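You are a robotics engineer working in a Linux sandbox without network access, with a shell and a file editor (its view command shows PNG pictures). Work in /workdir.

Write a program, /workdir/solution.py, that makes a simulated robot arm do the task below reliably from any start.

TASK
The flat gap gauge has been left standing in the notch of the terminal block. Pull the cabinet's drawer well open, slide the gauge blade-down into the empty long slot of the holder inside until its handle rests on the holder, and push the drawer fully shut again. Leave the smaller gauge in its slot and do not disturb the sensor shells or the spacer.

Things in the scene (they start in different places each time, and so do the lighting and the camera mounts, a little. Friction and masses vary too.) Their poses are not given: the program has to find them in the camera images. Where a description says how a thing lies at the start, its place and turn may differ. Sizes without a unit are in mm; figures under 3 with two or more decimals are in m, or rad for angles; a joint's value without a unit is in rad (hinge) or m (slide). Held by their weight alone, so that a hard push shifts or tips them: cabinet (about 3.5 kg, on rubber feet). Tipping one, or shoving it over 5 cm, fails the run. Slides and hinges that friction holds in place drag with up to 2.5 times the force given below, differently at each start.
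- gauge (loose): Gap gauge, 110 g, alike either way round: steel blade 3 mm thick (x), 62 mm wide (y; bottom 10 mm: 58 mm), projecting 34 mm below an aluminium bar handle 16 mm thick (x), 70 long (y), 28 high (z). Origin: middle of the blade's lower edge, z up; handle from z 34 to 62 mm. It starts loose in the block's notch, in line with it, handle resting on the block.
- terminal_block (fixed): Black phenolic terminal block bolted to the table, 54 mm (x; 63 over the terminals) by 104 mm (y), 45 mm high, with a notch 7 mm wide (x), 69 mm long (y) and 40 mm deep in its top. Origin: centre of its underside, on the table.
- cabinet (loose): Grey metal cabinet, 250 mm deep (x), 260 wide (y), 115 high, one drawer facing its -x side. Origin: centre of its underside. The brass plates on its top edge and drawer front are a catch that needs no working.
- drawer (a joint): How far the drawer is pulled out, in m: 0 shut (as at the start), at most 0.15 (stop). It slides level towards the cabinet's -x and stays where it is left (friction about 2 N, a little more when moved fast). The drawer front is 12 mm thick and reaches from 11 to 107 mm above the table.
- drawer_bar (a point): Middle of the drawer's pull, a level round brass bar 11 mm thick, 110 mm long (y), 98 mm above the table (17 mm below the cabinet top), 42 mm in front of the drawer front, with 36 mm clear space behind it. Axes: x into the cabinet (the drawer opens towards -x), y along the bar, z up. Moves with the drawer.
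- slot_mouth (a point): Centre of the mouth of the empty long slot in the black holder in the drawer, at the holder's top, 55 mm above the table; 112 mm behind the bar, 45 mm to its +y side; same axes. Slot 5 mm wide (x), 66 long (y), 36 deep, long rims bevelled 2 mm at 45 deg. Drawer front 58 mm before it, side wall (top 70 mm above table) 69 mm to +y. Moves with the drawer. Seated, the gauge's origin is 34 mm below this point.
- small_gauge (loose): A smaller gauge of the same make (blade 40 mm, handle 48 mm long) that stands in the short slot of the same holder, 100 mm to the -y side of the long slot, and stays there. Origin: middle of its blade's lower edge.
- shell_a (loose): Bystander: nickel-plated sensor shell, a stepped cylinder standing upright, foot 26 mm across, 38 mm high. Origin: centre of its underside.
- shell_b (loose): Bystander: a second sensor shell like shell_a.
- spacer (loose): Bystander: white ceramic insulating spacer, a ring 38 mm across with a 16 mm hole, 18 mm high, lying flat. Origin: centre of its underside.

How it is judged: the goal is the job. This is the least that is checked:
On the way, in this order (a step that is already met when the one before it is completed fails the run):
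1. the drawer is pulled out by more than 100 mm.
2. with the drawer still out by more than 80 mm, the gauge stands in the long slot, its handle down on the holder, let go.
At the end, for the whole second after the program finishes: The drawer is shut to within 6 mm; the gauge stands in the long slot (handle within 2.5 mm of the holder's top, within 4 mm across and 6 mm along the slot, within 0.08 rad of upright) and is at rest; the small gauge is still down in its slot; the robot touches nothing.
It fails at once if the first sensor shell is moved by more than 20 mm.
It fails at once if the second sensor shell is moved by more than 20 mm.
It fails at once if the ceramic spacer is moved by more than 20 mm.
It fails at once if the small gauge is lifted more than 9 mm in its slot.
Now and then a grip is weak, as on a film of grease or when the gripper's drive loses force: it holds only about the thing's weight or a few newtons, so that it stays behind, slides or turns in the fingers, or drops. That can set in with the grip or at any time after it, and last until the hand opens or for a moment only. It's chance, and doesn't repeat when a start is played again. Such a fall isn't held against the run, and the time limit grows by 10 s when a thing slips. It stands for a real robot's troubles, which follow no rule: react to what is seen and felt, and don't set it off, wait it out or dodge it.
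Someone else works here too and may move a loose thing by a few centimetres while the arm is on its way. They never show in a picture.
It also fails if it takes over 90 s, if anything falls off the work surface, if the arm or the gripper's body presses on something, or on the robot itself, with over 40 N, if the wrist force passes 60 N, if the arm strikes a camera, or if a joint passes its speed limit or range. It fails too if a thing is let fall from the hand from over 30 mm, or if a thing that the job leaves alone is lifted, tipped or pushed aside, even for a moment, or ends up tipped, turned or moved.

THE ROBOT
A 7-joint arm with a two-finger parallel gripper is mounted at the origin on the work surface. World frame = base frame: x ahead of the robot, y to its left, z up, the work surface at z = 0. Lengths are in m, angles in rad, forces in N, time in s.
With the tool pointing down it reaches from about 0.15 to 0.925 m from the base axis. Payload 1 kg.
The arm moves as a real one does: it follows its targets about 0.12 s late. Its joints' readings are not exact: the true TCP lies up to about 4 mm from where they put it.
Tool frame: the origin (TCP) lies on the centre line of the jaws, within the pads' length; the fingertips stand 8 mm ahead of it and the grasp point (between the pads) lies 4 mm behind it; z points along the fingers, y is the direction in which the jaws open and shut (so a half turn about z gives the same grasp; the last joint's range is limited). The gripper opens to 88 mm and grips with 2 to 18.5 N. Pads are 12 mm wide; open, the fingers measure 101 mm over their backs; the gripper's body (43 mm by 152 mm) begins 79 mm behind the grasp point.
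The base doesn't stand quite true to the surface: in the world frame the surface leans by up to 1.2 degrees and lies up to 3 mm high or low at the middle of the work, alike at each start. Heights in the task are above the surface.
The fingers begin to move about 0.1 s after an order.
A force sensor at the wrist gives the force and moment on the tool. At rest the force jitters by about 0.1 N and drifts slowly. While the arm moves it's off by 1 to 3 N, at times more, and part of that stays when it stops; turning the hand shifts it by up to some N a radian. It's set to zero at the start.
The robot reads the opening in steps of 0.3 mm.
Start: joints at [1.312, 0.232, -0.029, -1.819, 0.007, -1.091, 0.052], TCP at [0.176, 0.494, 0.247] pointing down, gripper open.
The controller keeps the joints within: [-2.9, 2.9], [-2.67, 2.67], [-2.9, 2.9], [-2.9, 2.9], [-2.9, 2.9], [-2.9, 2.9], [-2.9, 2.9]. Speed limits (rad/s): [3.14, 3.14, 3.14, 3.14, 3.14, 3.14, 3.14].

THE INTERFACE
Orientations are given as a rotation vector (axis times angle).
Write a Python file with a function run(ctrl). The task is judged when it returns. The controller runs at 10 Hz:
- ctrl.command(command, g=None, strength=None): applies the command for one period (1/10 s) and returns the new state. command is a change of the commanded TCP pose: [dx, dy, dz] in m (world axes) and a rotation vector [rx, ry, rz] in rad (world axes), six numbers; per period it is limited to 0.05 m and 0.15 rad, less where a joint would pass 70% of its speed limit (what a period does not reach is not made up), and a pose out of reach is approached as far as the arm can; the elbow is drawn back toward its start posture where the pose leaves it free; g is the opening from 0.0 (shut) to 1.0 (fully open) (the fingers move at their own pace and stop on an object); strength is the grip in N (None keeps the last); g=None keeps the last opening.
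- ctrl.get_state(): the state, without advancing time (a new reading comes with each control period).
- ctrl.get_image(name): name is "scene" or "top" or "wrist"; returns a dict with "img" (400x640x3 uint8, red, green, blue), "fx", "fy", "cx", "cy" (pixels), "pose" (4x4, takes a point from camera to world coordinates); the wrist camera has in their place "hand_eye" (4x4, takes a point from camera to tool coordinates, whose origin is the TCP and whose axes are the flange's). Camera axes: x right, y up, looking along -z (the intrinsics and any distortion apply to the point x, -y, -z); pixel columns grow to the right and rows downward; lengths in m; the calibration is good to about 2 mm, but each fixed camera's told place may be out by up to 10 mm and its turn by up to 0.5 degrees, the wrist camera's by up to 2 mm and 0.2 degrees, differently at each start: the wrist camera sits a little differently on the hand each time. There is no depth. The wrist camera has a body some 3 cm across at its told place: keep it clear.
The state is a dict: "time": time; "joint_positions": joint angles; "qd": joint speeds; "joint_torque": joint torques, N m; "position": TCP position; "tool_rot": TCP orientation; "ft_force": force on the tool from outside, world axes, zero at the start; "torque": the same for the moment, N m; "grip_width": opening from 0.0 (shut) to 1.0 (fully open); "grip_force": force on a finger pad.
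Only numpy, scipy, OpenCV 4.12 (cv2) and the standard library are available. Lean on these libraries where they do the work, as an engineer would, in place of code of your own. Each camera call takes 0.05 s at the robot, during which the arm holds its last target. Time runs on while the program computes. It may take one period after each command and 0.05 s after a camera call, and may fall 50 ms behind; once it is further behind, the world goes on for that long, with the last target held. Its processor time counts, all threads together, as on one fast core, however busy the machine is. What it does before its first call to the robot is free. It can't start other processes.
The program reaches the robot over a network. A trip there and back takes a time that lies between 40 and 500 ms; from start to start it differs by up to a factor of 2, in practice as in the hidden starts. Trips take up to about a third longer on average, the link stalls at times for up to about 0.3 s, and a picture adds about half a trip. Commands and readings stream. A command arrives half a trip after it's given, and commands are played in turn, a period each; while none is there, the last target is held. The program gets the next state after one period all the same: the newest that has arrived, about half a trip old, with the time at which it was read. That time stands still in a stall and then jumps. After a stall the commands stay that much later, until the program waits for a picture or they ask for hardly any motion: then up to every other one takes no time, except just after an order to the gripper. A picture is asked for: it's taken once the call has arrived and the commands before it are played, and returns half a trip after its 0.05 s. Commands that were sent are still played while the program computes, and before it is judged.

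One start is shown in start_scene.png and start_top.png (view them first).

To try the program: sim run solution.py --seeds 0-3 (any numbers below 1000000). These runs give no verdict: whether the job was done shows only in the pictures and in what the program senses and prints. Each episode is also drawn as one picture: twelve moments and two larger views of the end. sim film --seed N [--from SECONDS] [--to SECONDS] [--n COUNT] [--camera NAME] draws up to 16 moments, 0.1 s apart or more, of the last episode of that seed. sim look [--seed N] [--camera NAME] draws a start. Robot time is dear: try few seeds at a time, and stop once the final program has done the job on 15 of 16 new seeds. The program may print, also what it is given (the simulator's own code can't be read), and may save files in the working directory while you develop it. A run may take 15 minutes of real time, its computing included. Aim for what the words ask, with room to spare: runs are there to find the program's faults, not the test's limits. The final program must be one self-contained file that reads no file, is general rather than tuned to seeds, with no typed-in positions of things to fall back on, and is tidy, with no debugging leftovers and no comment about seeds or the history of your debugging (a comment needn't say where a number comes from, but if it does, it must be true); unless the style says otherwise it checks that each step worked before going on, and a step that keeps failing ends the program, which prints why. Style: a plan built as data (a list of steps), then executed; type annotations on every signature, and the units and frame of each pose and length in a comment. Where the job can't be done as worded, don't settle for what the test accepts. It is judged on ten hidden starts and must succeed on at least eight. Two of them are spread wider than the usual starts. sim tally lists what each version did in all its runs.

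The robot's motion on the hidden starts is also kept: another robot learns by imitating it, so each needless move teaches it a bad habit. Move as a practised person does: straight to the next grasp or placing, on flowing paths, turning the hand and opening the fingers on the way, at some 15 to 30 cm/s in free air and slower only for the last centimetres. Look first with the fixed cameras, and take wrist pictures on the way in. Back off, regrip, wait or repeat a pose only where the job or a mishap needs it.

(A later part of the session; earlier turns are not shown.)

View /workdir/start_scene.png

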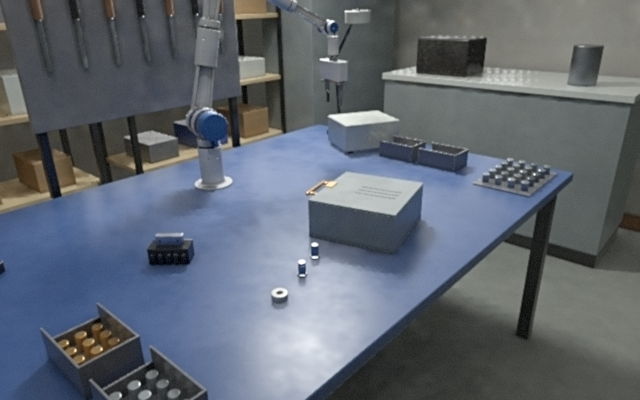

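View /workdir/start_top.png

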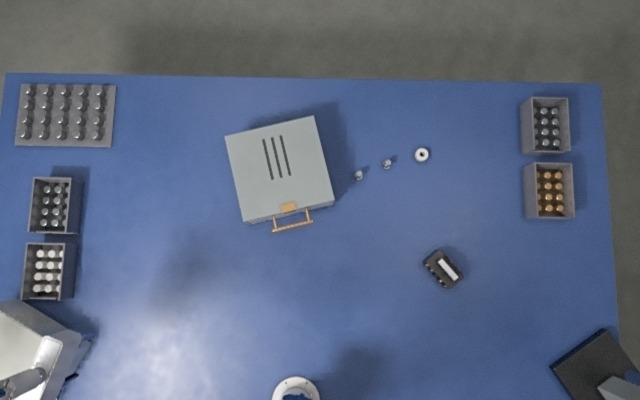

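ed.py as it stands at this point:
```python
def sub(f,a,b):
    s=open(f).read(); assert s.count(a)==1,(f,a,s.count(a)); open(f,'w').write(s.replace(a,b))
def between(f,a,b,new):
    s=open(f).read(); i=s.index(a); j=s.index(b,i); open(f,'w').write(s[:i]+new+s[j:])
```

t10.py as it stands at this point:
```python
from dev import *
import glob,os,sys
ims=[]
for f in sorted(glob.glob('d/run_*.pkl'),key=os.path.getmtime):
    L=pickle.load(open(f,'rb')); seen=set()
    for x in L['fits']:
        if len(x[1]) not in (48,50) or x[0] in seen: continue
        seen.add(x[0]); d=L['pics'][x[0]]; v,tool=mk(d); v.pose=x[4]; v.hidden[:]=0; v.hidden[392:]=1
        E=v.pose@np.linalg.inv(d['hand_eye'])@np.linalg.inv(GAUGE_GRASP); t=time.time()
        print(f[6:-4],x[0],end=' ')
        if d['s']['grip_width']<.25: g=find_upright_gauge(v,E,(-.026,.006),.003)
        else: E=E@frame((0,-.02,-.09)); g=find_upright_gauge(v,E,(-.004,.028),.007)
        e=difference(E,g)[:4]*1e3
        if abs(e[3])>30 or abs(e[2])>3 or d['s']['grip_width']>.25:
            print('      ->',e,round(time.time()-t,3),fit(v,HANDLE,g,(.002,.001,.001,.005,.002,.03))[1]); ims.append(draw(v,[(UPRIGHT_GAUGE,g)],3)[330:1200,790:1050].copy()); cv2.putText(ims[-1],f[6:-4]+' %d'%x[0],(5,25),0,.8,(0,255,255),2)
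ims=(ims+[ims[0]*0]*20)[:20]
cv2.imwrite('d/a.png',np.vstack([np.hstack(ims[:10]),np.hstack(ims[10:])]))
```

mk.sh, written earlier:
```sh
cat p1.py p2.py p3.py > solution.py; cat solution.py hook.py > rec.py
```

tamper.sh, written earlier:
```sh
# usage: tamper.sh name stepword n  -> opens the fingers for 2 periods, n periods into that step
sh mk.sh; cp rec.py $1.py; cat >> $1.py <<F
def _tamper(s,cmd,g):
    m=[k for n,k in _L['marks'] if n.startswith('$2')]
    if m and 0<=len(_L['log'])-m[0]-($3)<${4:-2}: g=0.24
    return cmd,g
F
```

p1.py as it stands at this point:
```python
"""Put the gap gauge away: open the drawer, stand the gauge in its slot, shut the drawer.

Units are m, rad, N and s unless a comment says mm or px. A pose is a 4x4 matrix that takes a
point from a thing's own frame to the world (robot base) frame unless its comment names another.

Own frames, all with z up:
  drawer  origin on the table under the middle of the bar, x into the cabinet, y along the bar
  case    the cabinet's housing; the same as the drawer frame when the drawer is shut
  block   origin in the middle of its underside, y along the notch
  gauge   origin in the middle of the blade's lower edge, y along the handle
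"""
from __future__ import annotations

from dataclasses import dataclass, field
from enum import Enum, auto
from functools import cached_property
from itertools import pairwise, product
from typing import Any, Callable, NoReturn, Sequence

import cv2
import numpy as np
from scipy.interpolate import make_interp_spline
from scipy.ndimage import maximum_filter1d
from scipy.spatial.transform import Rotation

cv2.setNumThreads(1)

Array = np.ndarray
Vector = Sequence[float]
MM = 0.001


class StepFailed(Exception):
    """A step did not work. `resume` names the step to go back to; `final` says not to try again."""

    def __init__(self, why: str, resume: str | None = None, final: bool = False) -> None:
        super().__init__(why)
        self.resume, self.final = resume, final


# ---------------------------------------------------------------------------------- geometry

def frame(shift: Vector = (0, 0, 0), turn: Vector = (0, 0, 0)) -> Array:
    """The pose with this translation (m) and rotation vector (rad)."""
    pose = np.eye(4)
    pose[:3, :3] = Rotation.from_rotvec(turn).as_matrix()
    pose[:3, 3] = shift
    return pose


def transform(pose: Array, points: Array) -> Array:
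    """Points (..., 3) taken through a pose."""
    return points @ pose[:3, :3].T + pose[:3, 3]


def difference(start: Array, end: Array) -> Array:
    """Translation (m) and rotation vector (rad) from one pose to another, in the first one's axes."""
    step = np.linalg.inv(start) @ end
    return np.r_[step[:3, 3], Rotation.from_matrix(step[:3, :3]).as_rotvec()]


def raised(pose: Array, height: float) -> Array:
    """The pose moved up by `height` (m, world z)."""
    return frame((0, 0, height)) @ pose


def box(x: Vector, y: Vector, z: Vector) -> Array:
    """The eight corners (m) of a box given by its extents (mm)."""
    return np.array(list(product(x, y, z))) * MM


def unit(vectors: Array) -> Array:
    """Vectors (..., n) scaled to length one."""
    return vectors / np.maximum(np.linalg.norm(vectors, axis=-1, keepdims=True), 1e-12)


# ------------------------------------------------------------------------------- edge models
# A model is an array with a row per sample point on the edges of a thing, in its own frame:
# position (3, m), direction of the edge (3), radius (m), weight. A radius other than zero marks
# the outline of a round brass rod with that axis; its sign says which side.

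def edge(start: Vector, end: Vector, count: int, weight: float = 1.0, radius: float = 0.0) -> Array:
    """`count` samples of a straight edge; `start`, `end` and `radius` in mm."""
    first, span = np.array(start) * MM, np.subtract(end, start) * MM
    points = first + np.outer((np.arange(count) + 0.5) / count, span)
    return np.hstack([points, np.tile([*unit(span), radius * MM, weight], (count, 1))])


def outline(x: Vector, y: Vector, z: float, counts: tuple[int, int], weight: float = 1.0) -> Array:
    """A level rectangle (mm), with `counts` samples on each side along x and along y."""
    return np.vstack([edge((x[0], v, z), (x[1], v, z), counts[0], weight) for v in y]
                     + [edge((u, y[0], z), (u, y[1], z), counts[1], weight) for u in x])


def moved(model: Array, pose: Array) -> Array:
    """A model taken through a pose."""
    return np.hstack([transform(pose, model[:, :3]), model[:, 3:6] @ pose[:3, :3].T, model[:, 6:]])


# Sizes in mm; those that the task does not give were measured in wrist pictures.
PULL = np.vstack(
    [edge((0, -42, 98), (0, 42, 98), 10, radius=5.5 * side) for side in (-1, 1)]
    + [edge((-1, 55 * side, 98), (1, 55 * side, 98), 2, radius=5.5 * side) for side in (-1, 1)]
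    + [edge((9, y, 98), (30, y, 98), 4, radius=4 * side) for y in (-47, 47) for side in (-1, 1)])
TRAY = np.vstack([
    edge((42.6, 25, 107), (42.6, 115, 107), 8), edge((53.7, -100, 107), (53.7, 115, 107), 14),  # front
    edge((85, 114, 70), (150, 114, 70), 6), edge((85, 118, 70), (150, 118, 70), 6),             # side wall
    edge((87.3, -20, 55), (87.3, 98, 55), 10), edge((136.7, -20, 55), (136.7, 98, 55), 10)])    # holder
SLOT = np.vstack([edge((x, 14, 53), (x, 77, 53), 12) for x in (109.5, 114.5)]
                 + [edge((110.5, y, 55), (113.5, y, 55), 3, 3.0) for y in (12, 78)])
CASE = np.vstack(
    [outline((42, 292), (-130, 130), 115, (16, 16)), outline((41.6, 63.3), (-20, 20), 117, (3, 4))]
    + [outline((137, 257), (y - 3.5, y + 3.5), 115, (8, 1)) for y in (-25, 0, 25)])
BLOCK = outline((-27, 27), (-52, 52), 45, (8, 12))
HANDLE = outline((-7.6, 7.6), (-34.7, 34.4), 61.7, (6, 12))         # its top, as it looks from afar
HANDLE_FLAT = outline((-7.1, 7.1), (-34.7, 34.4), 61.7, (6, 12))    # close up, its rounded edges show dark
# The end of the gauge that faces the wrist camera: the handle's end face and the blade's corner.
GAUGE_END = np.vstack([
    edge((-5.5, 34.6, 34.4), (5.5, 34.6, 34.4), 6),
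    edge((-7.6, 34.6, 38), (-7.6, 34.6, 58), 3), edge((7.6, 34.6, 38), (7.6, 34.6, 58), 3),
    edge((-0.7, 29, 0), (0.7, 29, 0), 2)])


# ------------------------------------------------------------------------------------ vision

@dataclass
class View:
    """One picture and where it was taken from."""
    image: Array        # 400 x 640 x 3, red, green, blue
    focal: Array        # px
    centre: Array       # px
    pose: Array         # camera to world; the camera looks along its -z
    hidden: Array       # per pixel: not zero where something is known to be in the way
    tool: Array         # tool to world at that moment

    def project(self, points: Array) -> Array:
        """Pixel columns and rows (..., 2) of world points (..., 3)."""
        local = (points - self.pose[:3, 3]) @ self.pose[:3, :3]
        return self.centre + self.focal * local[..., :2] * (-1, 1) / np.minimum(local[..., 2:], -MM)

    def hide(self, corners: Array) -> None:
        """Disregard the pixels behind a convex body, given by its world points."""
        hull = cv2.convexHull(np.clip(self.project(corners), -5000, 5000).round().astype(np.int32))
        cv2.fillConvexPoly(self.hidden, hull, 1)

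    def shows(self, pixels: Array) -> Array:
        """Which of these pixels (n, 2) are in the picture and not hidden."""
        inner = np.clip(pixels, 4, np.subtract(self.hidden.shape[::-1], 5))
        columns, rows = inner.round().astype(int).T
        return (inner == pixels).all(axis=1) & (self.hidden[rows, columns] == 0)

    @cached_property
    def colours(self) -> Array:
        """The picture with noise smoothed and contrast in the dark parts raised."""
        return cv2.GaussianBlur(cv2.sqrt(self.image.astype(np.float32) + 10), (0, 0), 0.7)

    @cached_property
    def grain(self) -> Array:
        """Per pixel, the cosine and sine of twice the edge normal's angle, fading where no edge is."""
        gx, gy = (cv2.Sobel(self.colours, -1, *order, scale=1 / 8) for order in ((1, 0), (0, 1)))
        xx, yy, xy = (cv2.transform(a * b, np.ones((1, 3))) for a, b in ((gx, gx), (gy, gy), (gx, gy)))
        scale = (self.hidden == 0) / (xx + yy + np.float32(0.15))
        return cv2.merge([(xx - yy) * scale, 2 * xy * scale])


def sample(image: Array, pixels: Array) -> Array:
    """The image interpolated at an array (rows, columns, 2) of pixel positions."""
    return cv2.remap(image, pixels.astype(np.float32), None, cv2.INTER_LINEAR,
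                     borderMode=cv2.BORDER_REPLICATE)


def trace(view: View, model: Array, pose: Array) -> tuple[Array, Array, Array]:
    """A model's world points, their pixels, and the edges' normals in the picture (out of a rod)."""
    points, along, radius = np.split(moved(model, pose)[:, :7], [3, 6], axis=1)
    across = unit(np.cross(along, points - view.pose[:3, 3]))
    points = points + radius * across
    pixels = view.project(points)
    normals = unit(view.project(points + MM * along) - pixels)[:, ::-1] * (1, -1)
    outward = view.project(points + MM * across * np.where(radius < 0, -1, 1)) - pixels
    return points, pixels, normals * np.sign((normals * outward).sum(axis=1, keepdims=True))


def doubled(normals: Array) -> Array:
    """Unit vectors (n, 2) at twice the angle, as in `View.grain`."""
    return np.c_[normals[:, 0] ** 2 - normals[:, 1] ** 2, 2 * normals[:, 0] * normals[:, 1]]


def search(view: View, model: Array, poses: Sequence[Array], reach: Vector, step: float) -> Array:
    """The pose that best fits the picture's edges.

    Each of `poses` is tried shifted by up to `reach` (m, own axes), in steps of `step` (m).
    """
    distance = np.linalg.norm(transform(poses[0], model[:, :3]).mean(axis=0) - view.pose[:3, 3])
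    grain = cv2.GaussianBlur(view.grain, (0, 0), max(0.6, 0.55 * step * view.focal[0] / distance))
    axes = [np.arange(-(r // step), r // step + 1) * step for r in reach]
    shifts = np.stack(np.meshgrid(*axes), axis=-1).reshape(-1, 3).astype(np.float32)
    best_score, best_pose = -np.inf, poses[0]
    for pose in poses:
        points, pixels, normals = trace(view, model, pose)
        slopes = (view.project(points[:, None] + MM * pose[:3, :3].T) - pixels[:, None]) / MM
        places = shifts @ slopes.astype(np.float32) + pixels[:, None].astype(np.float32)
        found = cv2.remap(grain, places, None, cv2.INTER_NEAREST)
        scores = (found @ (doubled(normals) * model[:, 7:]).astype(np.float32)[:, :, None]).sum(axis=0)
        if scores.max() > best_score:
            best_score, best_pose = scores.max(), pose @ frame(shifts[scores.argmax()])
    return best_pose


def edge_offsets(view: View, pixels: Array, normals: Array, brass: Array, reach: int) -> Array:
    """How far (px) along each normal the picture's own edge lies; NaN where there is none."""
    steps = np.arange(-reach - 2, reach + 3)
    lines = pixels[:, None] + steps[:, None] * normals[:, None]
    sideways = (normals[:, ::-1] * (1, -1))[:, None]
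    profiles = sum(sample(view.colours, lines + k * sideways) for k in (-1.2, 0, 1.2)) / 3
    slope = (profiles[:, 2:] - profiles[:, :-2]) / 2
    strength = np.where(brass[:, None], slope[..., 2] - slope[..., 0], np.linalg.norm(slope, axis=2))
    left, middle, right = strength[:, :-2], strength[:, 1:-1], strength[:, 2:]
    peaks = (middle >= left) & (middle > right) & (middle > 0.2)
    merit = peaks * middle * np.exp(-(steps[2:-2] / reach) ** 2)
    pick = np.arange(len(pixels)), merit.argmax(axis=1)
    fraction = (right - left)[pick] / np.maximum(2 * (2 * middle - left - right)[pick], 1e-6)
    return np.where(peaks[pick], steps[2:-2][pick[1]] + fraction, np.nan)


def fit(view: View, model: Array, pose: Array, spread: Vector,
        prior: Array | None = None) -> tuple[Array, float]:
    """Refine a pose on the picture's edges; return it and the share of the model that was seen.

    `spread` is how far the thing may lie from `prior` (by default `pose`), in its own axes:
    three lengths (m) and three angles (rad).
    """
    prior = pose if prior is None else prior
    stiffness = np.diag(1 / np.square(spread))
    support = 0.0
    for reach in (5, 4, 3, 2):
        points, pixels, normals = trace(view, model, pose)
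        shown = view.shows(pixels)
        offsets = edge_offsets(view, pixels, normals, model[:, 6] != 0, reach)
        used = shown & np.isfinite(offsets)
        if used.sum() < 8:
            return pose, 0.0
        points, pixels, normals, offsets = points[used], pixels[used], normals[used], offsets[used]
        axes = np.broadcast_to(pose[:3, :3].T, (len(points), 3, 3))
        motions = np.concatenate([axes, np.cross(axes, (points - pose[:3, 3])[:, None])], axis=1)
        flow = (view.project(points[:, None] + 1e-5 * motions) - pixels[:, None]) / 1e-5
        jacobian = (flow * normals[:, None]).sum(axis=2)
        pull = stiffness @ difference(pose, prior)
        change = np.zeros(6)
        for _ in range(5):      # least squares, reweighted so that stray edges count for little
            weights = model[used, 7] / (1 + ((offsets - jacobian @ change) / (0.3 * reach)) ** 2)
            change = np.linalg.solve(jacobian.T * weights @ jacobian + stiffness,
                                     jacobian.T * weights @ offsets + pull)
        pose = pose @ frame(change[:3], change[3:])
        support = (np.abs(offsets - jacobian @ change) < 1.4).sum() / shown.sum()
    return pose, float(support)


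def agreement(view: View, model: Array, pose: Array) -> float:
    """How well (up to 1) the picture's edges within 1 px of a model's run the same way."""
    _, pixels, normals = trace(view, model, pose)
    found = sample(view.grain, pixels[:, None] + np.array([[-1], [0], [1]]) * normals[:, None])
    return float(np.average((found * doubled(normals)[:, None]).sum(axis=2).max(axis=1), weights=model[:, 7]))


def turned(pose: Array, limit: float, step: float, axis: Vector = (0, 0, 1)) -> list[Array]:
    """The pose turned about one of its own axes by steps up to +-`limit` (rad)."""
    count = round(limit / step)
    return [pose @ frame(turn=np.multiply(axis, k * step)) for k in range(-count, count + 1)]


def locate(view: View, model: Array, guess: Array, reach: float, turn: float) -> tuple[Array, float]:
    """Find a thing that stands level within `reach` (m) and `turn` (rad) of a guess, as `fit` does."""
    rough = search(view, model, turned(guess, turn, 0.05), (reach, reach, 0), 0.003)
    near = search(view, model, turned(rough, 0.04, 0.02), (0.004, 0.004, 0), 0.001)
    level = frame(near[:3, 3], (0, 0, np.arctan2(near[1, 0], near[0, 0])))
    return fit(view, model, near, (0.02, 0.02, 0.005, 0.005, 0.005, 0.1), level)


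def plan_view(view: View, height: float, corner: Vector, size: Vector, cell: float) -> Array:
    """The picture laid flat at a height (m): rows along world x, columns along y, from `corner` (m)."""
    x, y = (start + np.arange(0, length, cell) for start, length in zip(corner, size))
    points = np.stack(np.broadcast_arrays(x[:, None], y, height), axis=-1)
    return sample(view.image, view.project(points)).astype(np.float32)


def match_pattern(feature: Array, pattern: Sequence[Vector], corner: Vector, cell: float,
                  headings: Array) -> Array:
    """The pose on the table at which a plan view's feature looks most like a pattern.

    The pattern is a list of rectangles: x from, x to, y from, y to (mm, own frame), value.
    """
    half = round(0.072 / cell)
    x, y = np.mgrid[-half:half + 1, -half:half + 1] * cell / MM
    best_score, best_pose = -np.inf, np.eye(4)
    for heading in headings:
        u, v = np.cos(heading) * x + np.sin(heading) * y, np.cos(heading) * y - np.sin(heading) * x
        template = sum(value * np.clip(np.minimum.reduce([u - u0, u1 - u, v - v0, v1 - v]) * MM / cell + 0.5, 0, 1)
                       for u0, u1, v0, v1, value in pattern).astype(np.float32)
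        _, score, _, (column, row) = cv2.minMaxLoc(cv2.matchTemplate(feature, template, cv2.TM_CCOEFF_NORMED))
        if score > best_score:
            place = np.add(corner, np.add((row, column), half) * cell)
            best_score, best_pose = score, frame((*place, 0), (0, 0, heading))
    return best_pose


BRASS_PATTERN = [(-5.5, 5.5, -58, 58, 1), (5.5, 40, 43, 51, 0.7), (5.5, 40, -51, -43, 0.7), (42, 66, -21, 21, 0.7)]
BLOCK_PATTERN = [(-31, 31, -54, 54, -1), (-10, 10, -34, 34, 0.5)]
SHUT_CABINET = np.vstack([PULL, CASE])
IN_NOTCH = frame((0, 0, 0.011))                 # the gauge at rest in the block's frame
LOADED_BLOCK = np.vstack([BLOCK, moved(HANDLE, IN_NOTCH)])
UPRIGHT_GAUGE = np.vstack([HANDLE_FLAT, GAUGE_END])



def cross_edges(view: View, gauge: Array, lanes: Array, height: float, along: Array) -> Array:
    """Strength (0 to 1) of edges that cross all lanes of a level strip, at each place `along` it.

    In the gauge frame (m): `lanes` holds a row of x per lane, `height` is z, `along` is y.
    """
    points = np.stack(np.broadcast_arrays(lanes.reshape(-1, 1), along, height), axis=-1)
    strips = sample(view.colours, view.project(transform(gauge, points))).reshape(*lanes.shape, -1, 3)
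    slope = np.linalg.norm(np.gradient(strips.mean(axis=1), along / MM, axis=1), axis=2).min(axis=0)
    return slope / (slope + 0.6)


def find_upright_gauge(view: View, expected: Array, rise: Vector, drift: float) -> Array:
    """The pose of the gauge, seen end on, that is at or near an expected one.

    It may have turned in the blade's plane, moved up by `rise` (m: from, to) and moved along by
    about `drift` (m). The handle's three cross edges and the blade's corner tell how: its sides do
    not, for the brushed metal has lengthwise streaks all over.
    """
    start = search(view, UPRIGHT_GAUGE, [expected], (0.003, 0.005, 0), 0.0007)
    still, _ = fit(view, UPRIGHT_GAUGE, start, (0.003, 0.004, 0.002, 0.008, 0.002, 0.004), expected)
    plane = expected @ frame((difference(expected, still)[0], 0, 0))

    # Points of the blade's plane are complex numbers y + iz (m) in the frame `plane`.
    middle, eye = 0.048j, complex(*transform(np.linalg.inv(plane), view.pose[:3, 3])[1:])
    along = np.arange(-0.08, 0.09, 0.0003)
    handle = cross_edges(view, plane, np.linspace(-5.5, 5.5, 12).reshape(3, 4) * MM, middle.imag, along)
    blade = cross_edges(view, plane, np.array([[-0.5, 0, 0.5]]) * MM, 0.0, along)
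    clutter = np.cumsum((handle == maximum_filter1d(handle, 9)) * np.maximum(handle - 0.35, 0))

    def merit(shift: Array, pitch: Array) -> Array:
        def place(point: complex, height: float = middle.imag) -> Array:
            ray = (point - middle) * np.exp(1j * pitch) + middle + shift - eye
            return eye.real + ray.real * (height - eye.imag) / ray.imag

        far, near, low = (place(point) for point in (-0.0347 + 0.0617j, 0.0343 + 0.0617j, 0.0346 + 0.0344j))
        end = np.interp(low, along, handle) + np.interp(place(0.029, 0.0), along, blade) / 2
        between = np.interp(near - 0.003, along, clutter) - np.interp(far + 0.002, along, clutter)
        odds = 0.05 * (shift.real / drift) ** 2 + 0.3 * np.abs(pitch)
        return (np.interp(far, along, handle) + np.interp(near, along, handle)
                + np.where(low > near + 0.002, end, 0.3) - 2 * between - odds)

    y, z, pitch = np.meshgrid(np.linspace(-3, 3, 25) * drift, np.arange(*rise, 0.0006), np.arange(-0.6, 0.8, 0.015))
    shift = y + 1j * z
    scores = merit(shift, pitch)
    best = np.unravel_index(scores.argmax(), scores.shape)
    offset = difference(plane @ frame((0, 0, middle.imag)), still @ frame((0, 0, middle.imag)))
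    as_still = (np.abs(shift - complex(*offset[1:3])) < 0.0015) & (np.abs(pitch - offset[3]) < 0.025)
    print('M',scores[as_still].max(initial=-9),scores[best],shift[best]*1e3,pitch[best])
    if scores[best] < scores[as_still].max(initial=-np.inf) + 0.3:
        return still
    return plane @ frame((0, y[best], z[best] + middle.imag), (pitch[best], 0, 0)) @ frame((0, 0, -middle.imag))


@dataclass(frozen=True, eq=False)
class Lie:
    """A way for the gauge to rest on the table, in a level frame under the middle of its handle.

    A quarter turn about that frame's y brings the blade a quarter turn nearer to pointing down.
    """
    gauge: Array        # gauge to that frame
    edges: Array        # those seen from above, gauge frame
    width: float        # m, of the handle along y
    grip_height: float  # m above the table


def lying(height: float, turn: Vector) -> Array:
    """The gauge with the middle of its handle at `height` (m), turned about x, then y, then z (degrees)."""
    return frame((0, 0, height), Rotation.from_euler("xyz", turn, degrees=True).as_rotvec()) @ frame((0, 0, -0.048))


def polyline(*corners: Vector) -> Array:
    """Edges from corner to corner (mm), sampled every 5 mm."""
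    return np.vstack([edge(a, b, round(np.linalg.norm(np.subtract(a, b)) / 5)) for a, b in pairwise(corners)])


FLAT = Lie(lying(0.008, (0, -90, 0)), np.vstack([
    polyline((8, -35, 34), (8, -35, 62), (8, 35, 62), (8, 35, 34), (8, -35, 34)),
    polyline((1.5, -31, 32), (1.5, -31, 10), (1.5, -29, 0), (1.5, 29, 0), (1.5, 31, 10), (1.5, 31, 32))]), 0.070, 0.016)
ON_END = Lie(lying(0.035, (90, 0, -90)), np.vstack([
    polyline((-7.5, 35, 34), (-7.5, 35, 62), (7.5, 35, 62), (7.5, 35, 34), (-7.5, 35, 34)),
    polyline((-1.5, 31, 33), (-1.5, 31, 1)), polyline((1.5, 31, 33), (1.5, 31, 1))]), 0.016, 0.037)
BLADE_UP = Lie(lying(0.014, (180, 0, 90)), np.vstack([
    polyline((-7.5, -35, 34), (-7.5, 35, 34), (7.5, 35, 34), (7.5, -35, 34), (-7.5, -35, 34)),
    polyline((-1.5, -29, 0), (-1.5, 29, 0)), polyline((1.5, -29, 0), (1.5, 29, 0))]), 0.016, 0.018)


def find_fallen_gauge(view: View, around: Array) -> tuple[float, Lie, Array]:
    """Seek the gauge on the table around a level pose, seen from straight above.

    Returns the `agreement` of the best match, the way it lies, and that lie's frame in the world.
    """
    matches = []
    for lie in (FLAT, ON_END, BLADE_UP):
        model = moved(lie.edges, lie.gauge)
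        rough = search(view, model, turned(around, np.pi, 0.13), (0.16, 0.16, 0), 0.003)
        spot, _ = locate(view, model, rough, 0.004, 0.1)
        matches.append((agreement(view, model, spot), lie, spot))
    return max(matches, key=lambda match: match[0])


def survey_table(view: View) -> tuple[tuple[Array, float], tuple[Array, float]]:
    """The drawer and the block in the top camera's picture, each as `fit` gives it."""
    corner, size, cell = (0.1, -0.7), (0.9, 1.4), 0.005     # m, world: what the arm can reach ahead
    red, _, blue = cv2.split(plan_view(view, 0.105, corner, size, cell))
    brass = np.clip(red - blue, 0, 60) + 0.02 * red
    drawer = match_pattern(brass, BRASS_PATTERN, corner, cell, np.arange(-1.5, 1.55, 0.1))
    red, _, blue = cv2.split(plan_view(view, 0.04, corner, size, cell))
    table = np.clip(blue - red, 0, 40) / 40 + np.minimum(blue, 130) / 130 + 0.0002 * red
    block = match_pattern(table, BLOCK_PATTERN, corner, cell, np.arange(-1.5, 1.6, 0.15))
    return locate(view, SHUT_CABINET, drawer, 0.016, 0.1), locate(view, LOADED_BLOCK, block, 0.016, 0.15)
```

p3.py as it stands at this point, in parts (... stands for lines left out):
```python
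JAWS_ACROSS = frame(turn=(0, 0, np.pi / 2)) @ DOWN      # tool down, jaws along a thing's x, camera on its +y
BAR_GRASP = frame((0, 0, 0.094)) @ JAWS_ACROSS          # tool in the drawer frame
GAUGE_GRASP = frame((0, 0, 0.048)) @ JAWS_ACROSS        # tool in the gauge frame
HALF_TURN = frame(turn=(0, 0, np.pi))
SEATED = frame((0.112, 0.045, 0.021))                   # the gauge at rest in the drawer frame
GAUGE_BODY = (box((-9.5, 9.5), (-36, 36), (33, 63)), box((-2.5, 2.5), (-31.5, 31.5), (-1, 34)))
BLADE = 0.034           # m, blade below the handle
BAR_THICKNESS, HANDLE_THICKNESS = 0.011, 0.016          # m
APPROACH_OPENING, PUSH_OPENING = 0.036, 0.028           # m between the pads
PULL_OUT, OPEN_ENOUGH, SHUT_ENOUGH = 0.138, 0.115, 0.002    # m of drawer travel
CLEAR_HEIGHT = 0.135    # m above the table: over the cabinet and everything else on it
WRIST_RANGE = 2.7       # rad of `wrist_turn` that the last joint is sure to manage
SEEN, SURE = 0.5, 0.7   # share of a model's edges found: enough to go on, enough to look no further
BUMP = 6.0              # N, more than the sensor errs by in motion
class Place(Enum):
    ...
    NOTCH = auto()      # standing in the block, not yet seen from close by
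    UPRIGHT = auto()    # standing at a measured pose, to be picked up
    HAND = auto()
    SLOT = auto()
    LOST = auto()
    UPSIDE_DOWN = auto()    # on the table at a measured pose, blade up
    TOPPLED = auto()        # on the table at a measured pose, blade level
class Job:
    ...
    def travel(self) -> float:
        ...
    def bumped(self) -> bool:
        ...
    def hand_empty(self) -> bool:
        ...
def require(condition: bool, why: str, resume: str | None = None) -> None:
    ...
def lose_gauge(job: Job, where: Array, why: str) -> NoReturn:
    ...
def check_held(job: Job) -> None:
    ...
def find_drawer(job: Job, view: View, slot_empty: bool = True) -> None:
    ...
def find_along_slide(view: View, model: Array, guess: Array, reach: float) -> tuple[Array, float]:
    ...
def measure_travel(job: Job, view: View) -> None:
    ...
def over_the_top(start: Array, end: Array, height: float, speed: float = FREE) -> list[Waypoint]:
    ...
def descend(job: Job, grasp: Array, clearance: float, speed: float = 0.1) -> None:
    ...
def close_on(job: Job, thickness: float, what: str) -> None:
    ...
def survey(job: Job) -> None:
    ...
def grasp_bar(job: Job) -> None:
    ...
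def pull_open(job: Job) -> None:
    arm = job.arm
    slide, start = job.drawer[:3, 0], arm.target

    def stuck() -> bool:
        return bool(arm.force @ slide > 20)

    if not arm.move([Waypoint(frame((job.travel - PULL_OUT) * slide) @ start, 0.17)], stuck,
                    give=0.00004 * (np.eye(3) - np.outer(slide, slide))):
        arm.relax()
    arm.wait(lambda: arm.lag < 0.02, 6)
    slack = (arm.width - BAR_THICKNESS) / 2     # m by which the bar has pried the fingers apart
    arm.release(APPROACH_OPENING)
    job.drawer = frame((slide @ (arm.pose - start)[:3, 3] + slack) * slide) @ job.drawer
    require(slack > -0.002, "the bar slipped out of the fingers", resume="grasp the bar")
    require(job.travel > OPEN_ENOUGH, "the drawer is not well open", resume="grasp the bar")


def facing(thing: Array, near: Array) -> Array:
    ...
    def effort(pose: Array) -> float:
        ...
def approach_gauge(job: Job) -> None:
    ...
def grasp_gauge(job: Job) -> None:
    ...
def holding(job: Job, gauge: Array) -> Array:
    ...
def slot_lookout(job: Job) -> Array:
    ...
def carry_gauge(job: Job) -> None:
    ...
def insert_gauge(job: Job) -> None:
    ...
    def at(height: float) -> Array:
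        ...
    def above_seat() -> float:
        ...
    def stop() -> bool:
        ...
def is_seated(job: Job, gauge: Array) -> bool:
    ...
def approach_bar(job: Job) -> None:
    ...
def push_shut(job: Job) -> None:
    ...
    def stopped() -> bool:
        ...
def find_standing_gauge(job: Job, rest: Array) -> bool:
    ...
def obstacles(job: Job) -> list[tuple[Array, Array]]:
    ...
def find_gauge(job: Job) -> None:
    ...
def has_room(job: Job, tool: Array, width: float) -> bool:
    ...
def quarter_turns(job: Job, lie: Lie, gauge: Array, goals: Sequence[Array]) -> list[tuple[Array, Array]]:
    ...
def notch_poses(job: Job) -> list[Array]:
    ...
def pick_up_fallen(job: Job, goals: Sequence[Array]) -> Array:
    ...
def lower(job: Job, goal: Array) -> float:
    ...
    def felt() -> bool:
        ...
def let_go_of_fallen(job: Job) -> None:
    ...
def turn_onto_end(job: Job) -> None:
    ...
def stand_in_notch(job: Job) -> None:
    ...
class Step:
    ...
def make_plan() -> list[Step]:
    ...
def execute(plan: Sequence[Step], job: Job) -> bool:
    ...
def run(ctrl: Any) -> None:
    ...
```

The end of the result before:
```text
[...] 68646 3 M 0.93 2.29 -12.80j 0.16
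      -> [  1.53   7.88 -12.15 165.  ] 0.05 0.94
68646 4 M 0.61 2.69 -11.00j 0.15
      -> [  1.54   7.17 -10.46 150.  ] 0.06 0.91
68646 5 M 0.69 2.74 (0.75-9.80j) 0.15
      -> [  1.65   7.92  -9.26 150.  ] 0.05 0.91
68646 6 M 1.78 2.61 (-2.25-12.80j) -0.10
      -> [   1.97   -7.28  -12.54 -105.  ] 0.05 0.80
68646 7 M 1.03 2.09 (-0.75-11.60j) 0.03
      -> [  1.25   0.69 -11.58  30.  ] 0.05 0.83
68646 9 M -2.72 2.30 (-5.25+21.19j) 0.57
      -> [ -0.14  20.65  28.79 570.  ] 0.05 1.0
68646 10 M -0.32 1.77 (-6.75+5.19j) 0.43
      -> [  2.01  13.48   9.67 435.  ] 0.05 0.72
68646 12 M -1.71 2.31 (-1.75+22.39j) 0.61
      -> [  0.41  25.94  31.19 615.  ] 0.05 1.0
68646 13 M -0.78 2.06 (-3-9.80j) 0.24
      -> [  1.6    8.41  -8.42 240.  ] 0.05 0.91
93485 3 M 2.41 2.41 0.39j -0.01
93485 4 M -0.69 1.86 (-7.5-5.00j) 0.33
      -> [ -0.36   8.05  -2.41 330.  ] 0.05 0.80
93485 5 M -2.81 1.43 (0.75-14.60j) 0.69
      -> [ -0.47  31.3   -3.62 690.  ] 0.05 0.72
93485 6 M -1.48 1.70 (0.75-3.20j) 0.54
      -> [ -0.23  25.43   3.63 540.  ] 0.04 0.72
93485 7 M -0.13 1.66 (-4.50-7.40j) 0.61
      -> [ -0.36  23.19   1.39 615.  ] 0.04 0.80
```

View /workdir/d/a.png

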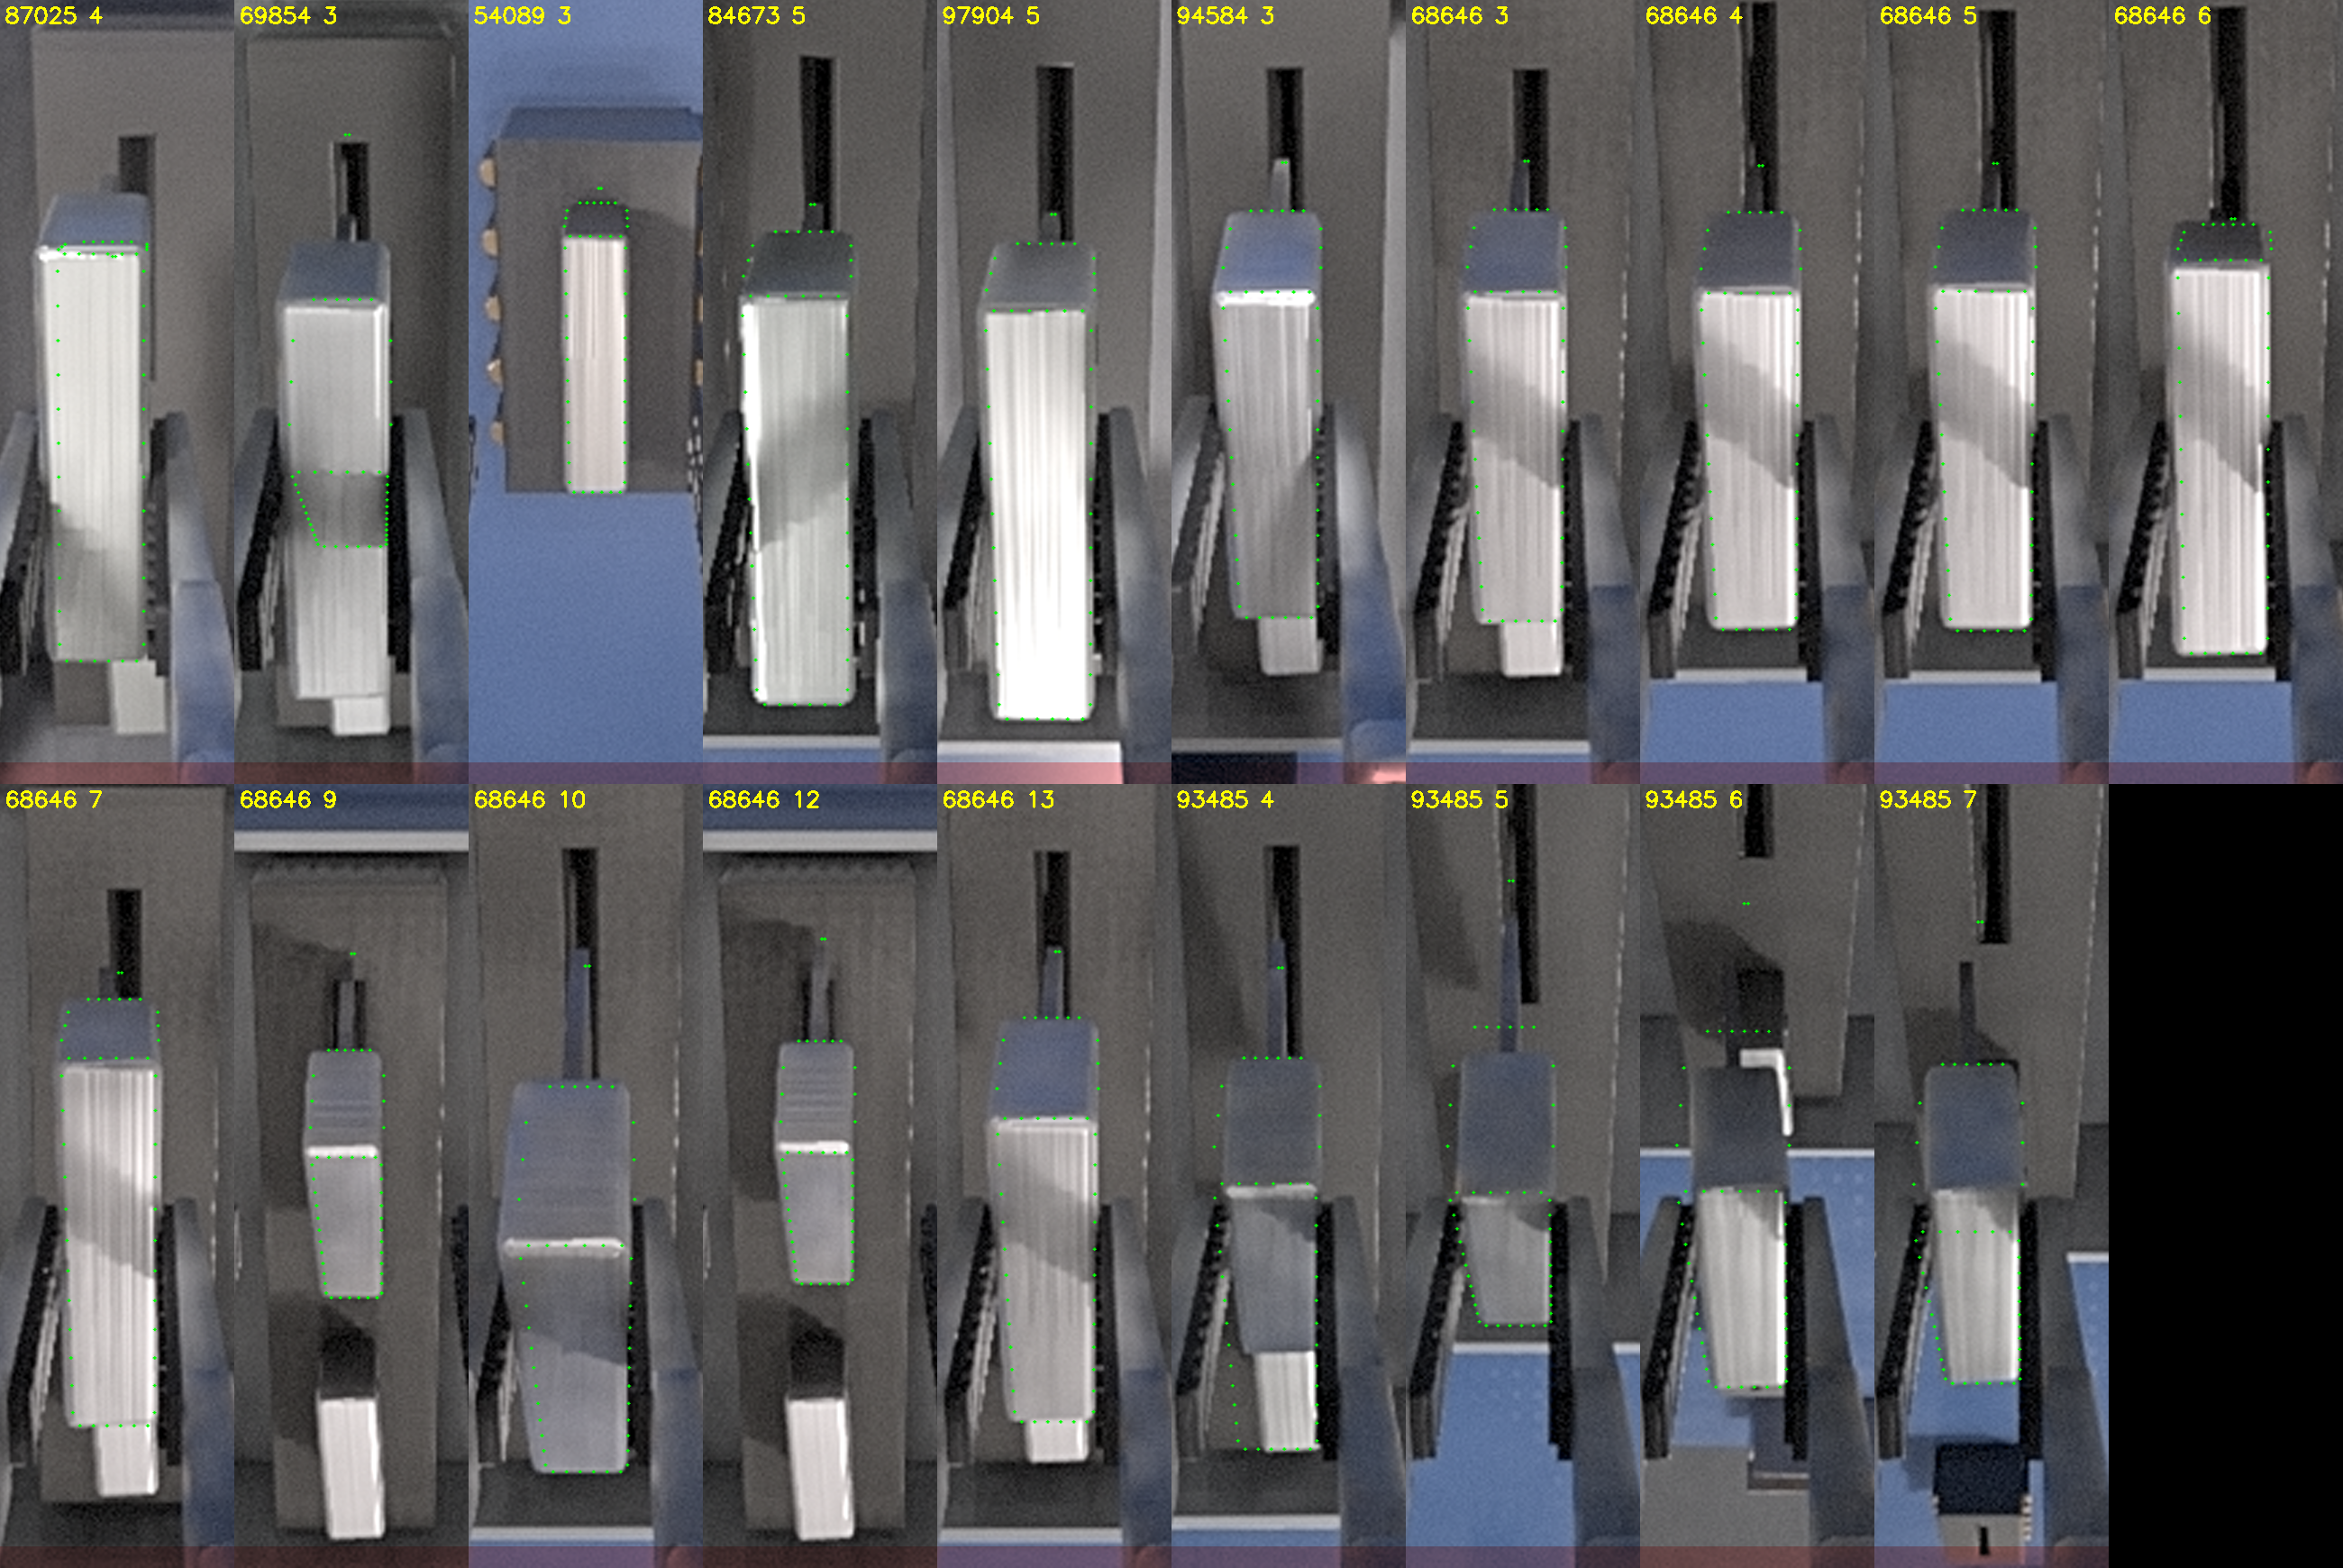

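```bash
cd /workdir; python3 - <<'E'
from ed import *
between('p1.py','    def merit(shift','    return plane @ frame((0, y[best]','''    y, z, pitch = np.meshgrid(np.linspace(-3, 3, 25) * drift, np.arange(*rise, 0.0006), np.arange(-0.6, 0.8, 0.015))
    shift, turn = y + 1j * z, np.exp(1j * pitch)

    def place(point: complex, height: float = middle.imag) -> Array:
        """Where along the strip at `height` a point of the gauge would show, for every shift and pitch."""
        ray = (point - middle) * turn + middle + shift - eye
        return eye.real + ray.real * (height - eye.imag) / ray.imag

    far, near, low = (place(point) for point in (-0.0347 + 0.0617j, 0.0343 + 0.0617j, 0.0346 + 0.0344j))
    end = np.interp(low, along, handle) + np.interp(place(0.029, 0.0), along, blade) / 2
    edges = np.interp(far, along, handle) + np.interp(near, along, handle) + np.where(low > near + 0.002, end, 0.3)
    stray = np.interp(near - 0.003, along, clutter) - np.interp(far + 0.002, along, clutter)
    scores = edges - 2 * stray - 0.05 * (y / drift) ** 2 - 0.3 * np.abs(pitch)
    best = np.unravel_index(scores.argmax(), scores.shape)

    # Shadows make stray edges too, so they do not count against the gauge being where it was expected.
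    offset = difference(plane @ frame((0, 0, middle.imag)), still @ frame((0, 0, middle.imag)))
    as_still = (np.abs(shift - complex(*offset[1:3])) < 0.0015) & (np.abs(pitch - offset[3]) < 0.025)
    print('M',edges[as_still].max(initial=-9),scores[best],shift[best]*1e3,pitch[best])
    if scores[best] < edges[as_still].max(initial=-np.inf) + 0.3:
        return still
''')
E
sh mk.sh; python3 t10.py | sed -E 's/([0-9]\.[0-9]{2})[0-9]+/\1/g' | grep ' M '; sed -i "/print('M'/d;/print('fallen'/d" p1.py p3.py; sh mk.sh
cp rec.py s2.py; sed -n '/^_gg=/,$p' shift.py >> s2.py; sim run s2.py --seeds 23 | cut -c1-190 | grep -v -e survey -e 'grasp the bar  ' -e pull; sh tamper.sh over slide 1 5; sim run over.py --seeds 26 | cut -c1-190 | grep -v -e survey -e 'grasp the bar  ' -e pull
```

```text
87025 4 M 1.11 2.18 (-5.25-15.8j) -0.25
71130 3 M 1.85 1.62 (-2.25-0.20j) 0.01
82480 3 M 2.20 1.83 -2.00j 5.55e-16
69854 3 M 2.18 1.61 (-7.5-18.8j) 0.79
79141 3 M 2.37 2.34 (-2.25+0.39j) 5.55e-16
72417 3 M 1.94 1.91 (-2.25-0.80j) 5.55e-16
63198 3 M 2.01 1.99 (-1.5-0.80j) 0.01
14401 3 M 2.45 2.62 (-1.5+0.39j) 0.01
25079 3 M 2.40 2.35 (-3-3.20j) 5.55e-16
11416 3 M 2.68 2.66 (-1.5-2.00j) -0.01
79925 3 M 2.39 2.38 (-0.75+1.59j) -0.01
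32577 3 M 2.58 2.41 (-2.25-0.20j) 0.01
98486 3 M 2.55 1.76 (-3-0.20j) 0.01
53138 3 M 2.54 2.52 (-1.5+0.39j) -0.01
14160 3 M 2.63 2.17 (-3-2.00j) -0.01
54089 3 M 2.34 2.41 1.39j 0.04
54089 4 M 2.31 2.35 (-1.5-1.40j) 5.55e-16
84673 5 M 2.70 2.68 (1.5+5.19j) 0.01
97904 5 M 2.69 2.68 5.79j 0.01
21285 5 M 2.65 2.62 (-1.5-0.20j) -0.01
9114 6 M 2.29 1.91 (1.5+2.19j) 0.01
94584 3 M 1.77 2.69 (-0.75-14.60j) 0.16
68646 3 M 1.59 2.29 -12.80j 0.16
68646 4 M 1.92 2.69 -11.00j 0.15
68646 5 M 2.01 2.74 (0.75-9.80j) 0.15
68646 6 M 2.07 2.61 (-2.25-12.80j) -0.10
68646 7 M 1.57 2.09 (-0.75-11.60j) 0.03
68646 9 M 0.74 2.30 (-5.25+21.19j) 0.57
68646 10 M 1.82 1.77 (-6.75+5.19j) 0.43
68646 12 M 1.45 2.31 (-1.75+22.39j) 0.61
68646 13 M 1.38 2.06 (-3-9.80j) 0.24
93485 3 M 2.41 2.41 0.39j -0.01
93485 4 M 1.64 1.86 (-7.5-5.00j) 0.33
93485 5 M 0.71 1.43 (0.75-14.60j) 0.69
93485 6 M 1.17 1.70 (0.75-3.20j) 0.54
93485 7 M 1.63 1.66 (-4.50-7.40j) 0.61
seed 23: ran (25.42 s, 0.07 s of it while the program computed)
  peaks (forces smoothed over 0.04 s; joint_speed as a share of its limit): {'wrist_N': 14.42, 'joint_speed': 0.25}
  printed:
        8.9 go to the gauge              sup [0.99, 1.0] F [-2.  -0.5 -1.1] [1.6 1.8 1. ] travel 137.4 w 35.9 
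       10.2 grasp the gauge              sup [] F [-0.5 -0.3 -0.9] [0.8 0.8 1.6] travel 137.4 w 15.6 
       10.7 carry the gauge to the slot  sup [] F [-0.3 -0.2 -0.7] [0.4 0.6 2.2] travel 137.4 w 10.6 
    10.7 s, carry the gauge to the slot: the gauge slipped out of the fingers
       11.7 find the lost gauge          sup [0.74, 1.0] F [-1.  -0.7 -0.9] [0.2 0.5 1.1] travel 137.4 w 35.9 
       13.1 grasp the gauge              sup [] F [-0.5 -0.9 -0.3] [0.3 0.2 0.9] travel 137.4 w 16.0 
       16.5 carry the gauge to the slot  sup [] F [-1.5 -1.  -3.3] [2.1 1.2 4.3] travel 137.4 w 16.0 
       19.1 slide the gauge in           sup [0.77, 0.92, 0.84] F [-1.2 -0.5 -1.9] [0.3 1.  0. ] travel 135.0 w 16.0 [ 1.3 -2.2 -1.   3.7  0.1  0.3]
       20.6 go to the bar                sup [0.99, 1.0] F [-2.2 -0.3 -1. ] [0.7 0.9 4.9] travel 135.0 w 27.9 [ 0.7 -0.2  1.   0.7  0.3 -2.3]
       24.1 push the drawer shut         sup [0.87, 1.0] F [-13.2  -1.6  -1.2] [0.3 3.1 6.7] travel -0.6 w 27.9 
    OK
    d/run_68646.pkl
seed 23 drawn, picture: /workdir/pics/film_40_23.png
1 run
seed 26: ran (38.29 s, 0.31 s of it while the program computed)
  peaks (forces smoothed over 0.04 s; joint_speed as a share of its limit): {'wrist_N': 33.77, 'joint_speed': 0.43}
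  printed:
        7.5 go to the gauge              sup [0.93, 1.0] F [-0.9 -0.7 -1.2] [1.7 0.9 0.9] travel 135.4 w 35.9 
        8.7 grasp the gauge              sup [] F [-0.9 -0.4 -1.1] [0.3 0.9 3.8] travel 135.4 w 16.0 
       11.1 carry the gauge to the slot  sup [] F [-1.3 -1.1 -2. ] [1.4 0.9 3.7] travel 135.4 w 16.0 
       13.0 slide the gauge in           sup [0.9, 0.88, 0.8] F [-3.3 -5.2 -2.2] [ 2.7  1.9 20.4] travel 134.4 w 15.3 [ 0.3 -0.2 -0.1  7.9  0.1  4.8]
    13.0 s, slide the gauge in: the blade missed the slot
       16.3 slide the gauge in           sup [0.47, 0.83, 0.91] F [-1.6 -1.2 -1.9] [ 1.9  0.8 18.7] travel 133.9 w 15.3 [  0.6  28.7  -6.6 765.    0.    0. ]
    16.3 s, slide the gauge in: the blade missed the slot
       18.1 slide the gauge in           sup [0.36, 0.88, 0.9] F [-3.5 -0.7 -2.3] [ 0.5  5.4 30.7] travel 134.5 w 15.3 [  0.9  29.5  17.4 765.   -0.    0. ]
    18.1 s, slide the gauge in: the blade missed the slot
       20.7 slide the gauge in           sup [0.36, 0.84, 0.77] F [-3.7 -0.5 -1.6] [ 0.6  3.9 23.7] travel 133.8 w 15.0 [  0.4  27.1 -12.8 420.   -0.    0. ]
    20.7 s, slide the gauge in: the blade missed the slot
       22.6 slide the gauge in           sup [0.54, 0.84, 0.86] F [-3.5 -0.9 -1.9] [ 1.4  2.7 31.6] travel 134.8 w 15.0 [  0.2  22.4 -19.2 540.    0.   -0. ]
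       24.0 go to the bar                sup [0.89, 0.28] F [-0.8 -0.4 -0.7] [1.5 0.5 0.6] travel 134.8 w 27.9 [ 0.  0.  0.  0. -0.  0.]
    24.0 s, go to the bar: the gauge is not down in its slot
       25.2 find the lost gauge          sup [0.56, 0.75] F [-0.8 -1.  -1.1] [0.7 0.9 0.8] travel 134.8 w 35.9 
       27.5 grasp the gauge              sup [] F [-1.2 -0.2 -0.4] [0.3 0.7 0.8] travel 134.8 w 15.6 
       29.4 carry the gauge to the slot  sup [] F [-0.7 -0.4 -1.5] [1.  1.  2.1] travel 134.8 w 15.6 
       32.1 slide the gauge in           sup [0.3, 0.88, 0.93] F [-1.2 -0.4 -1.5] [0.3 1.2 6.1] travel 134.7 w 15.6 [ 0.7 -4.8 -0.8  2.6  0.   0.2]
       33.6 go to the bar                sup [0.91, 0.61] F [-0.7 -0.7 -1.2] [1.9 0.8 1.1] travel 134.7 w 27.9 [-0.1  3.3 -0.1 -0.4 -0.1 -6. ]
       37.0 push the drawer shut         sup [0.87, 0.83] F [-12.8  -0.9  -0.8] [0.2 2.1 8.4] travel -1.5 w 27.9 
    OK
    d/run_93488.pkl
seed 26 drawn, picture: /workdir/pics/film_41_26.png
1 run
```

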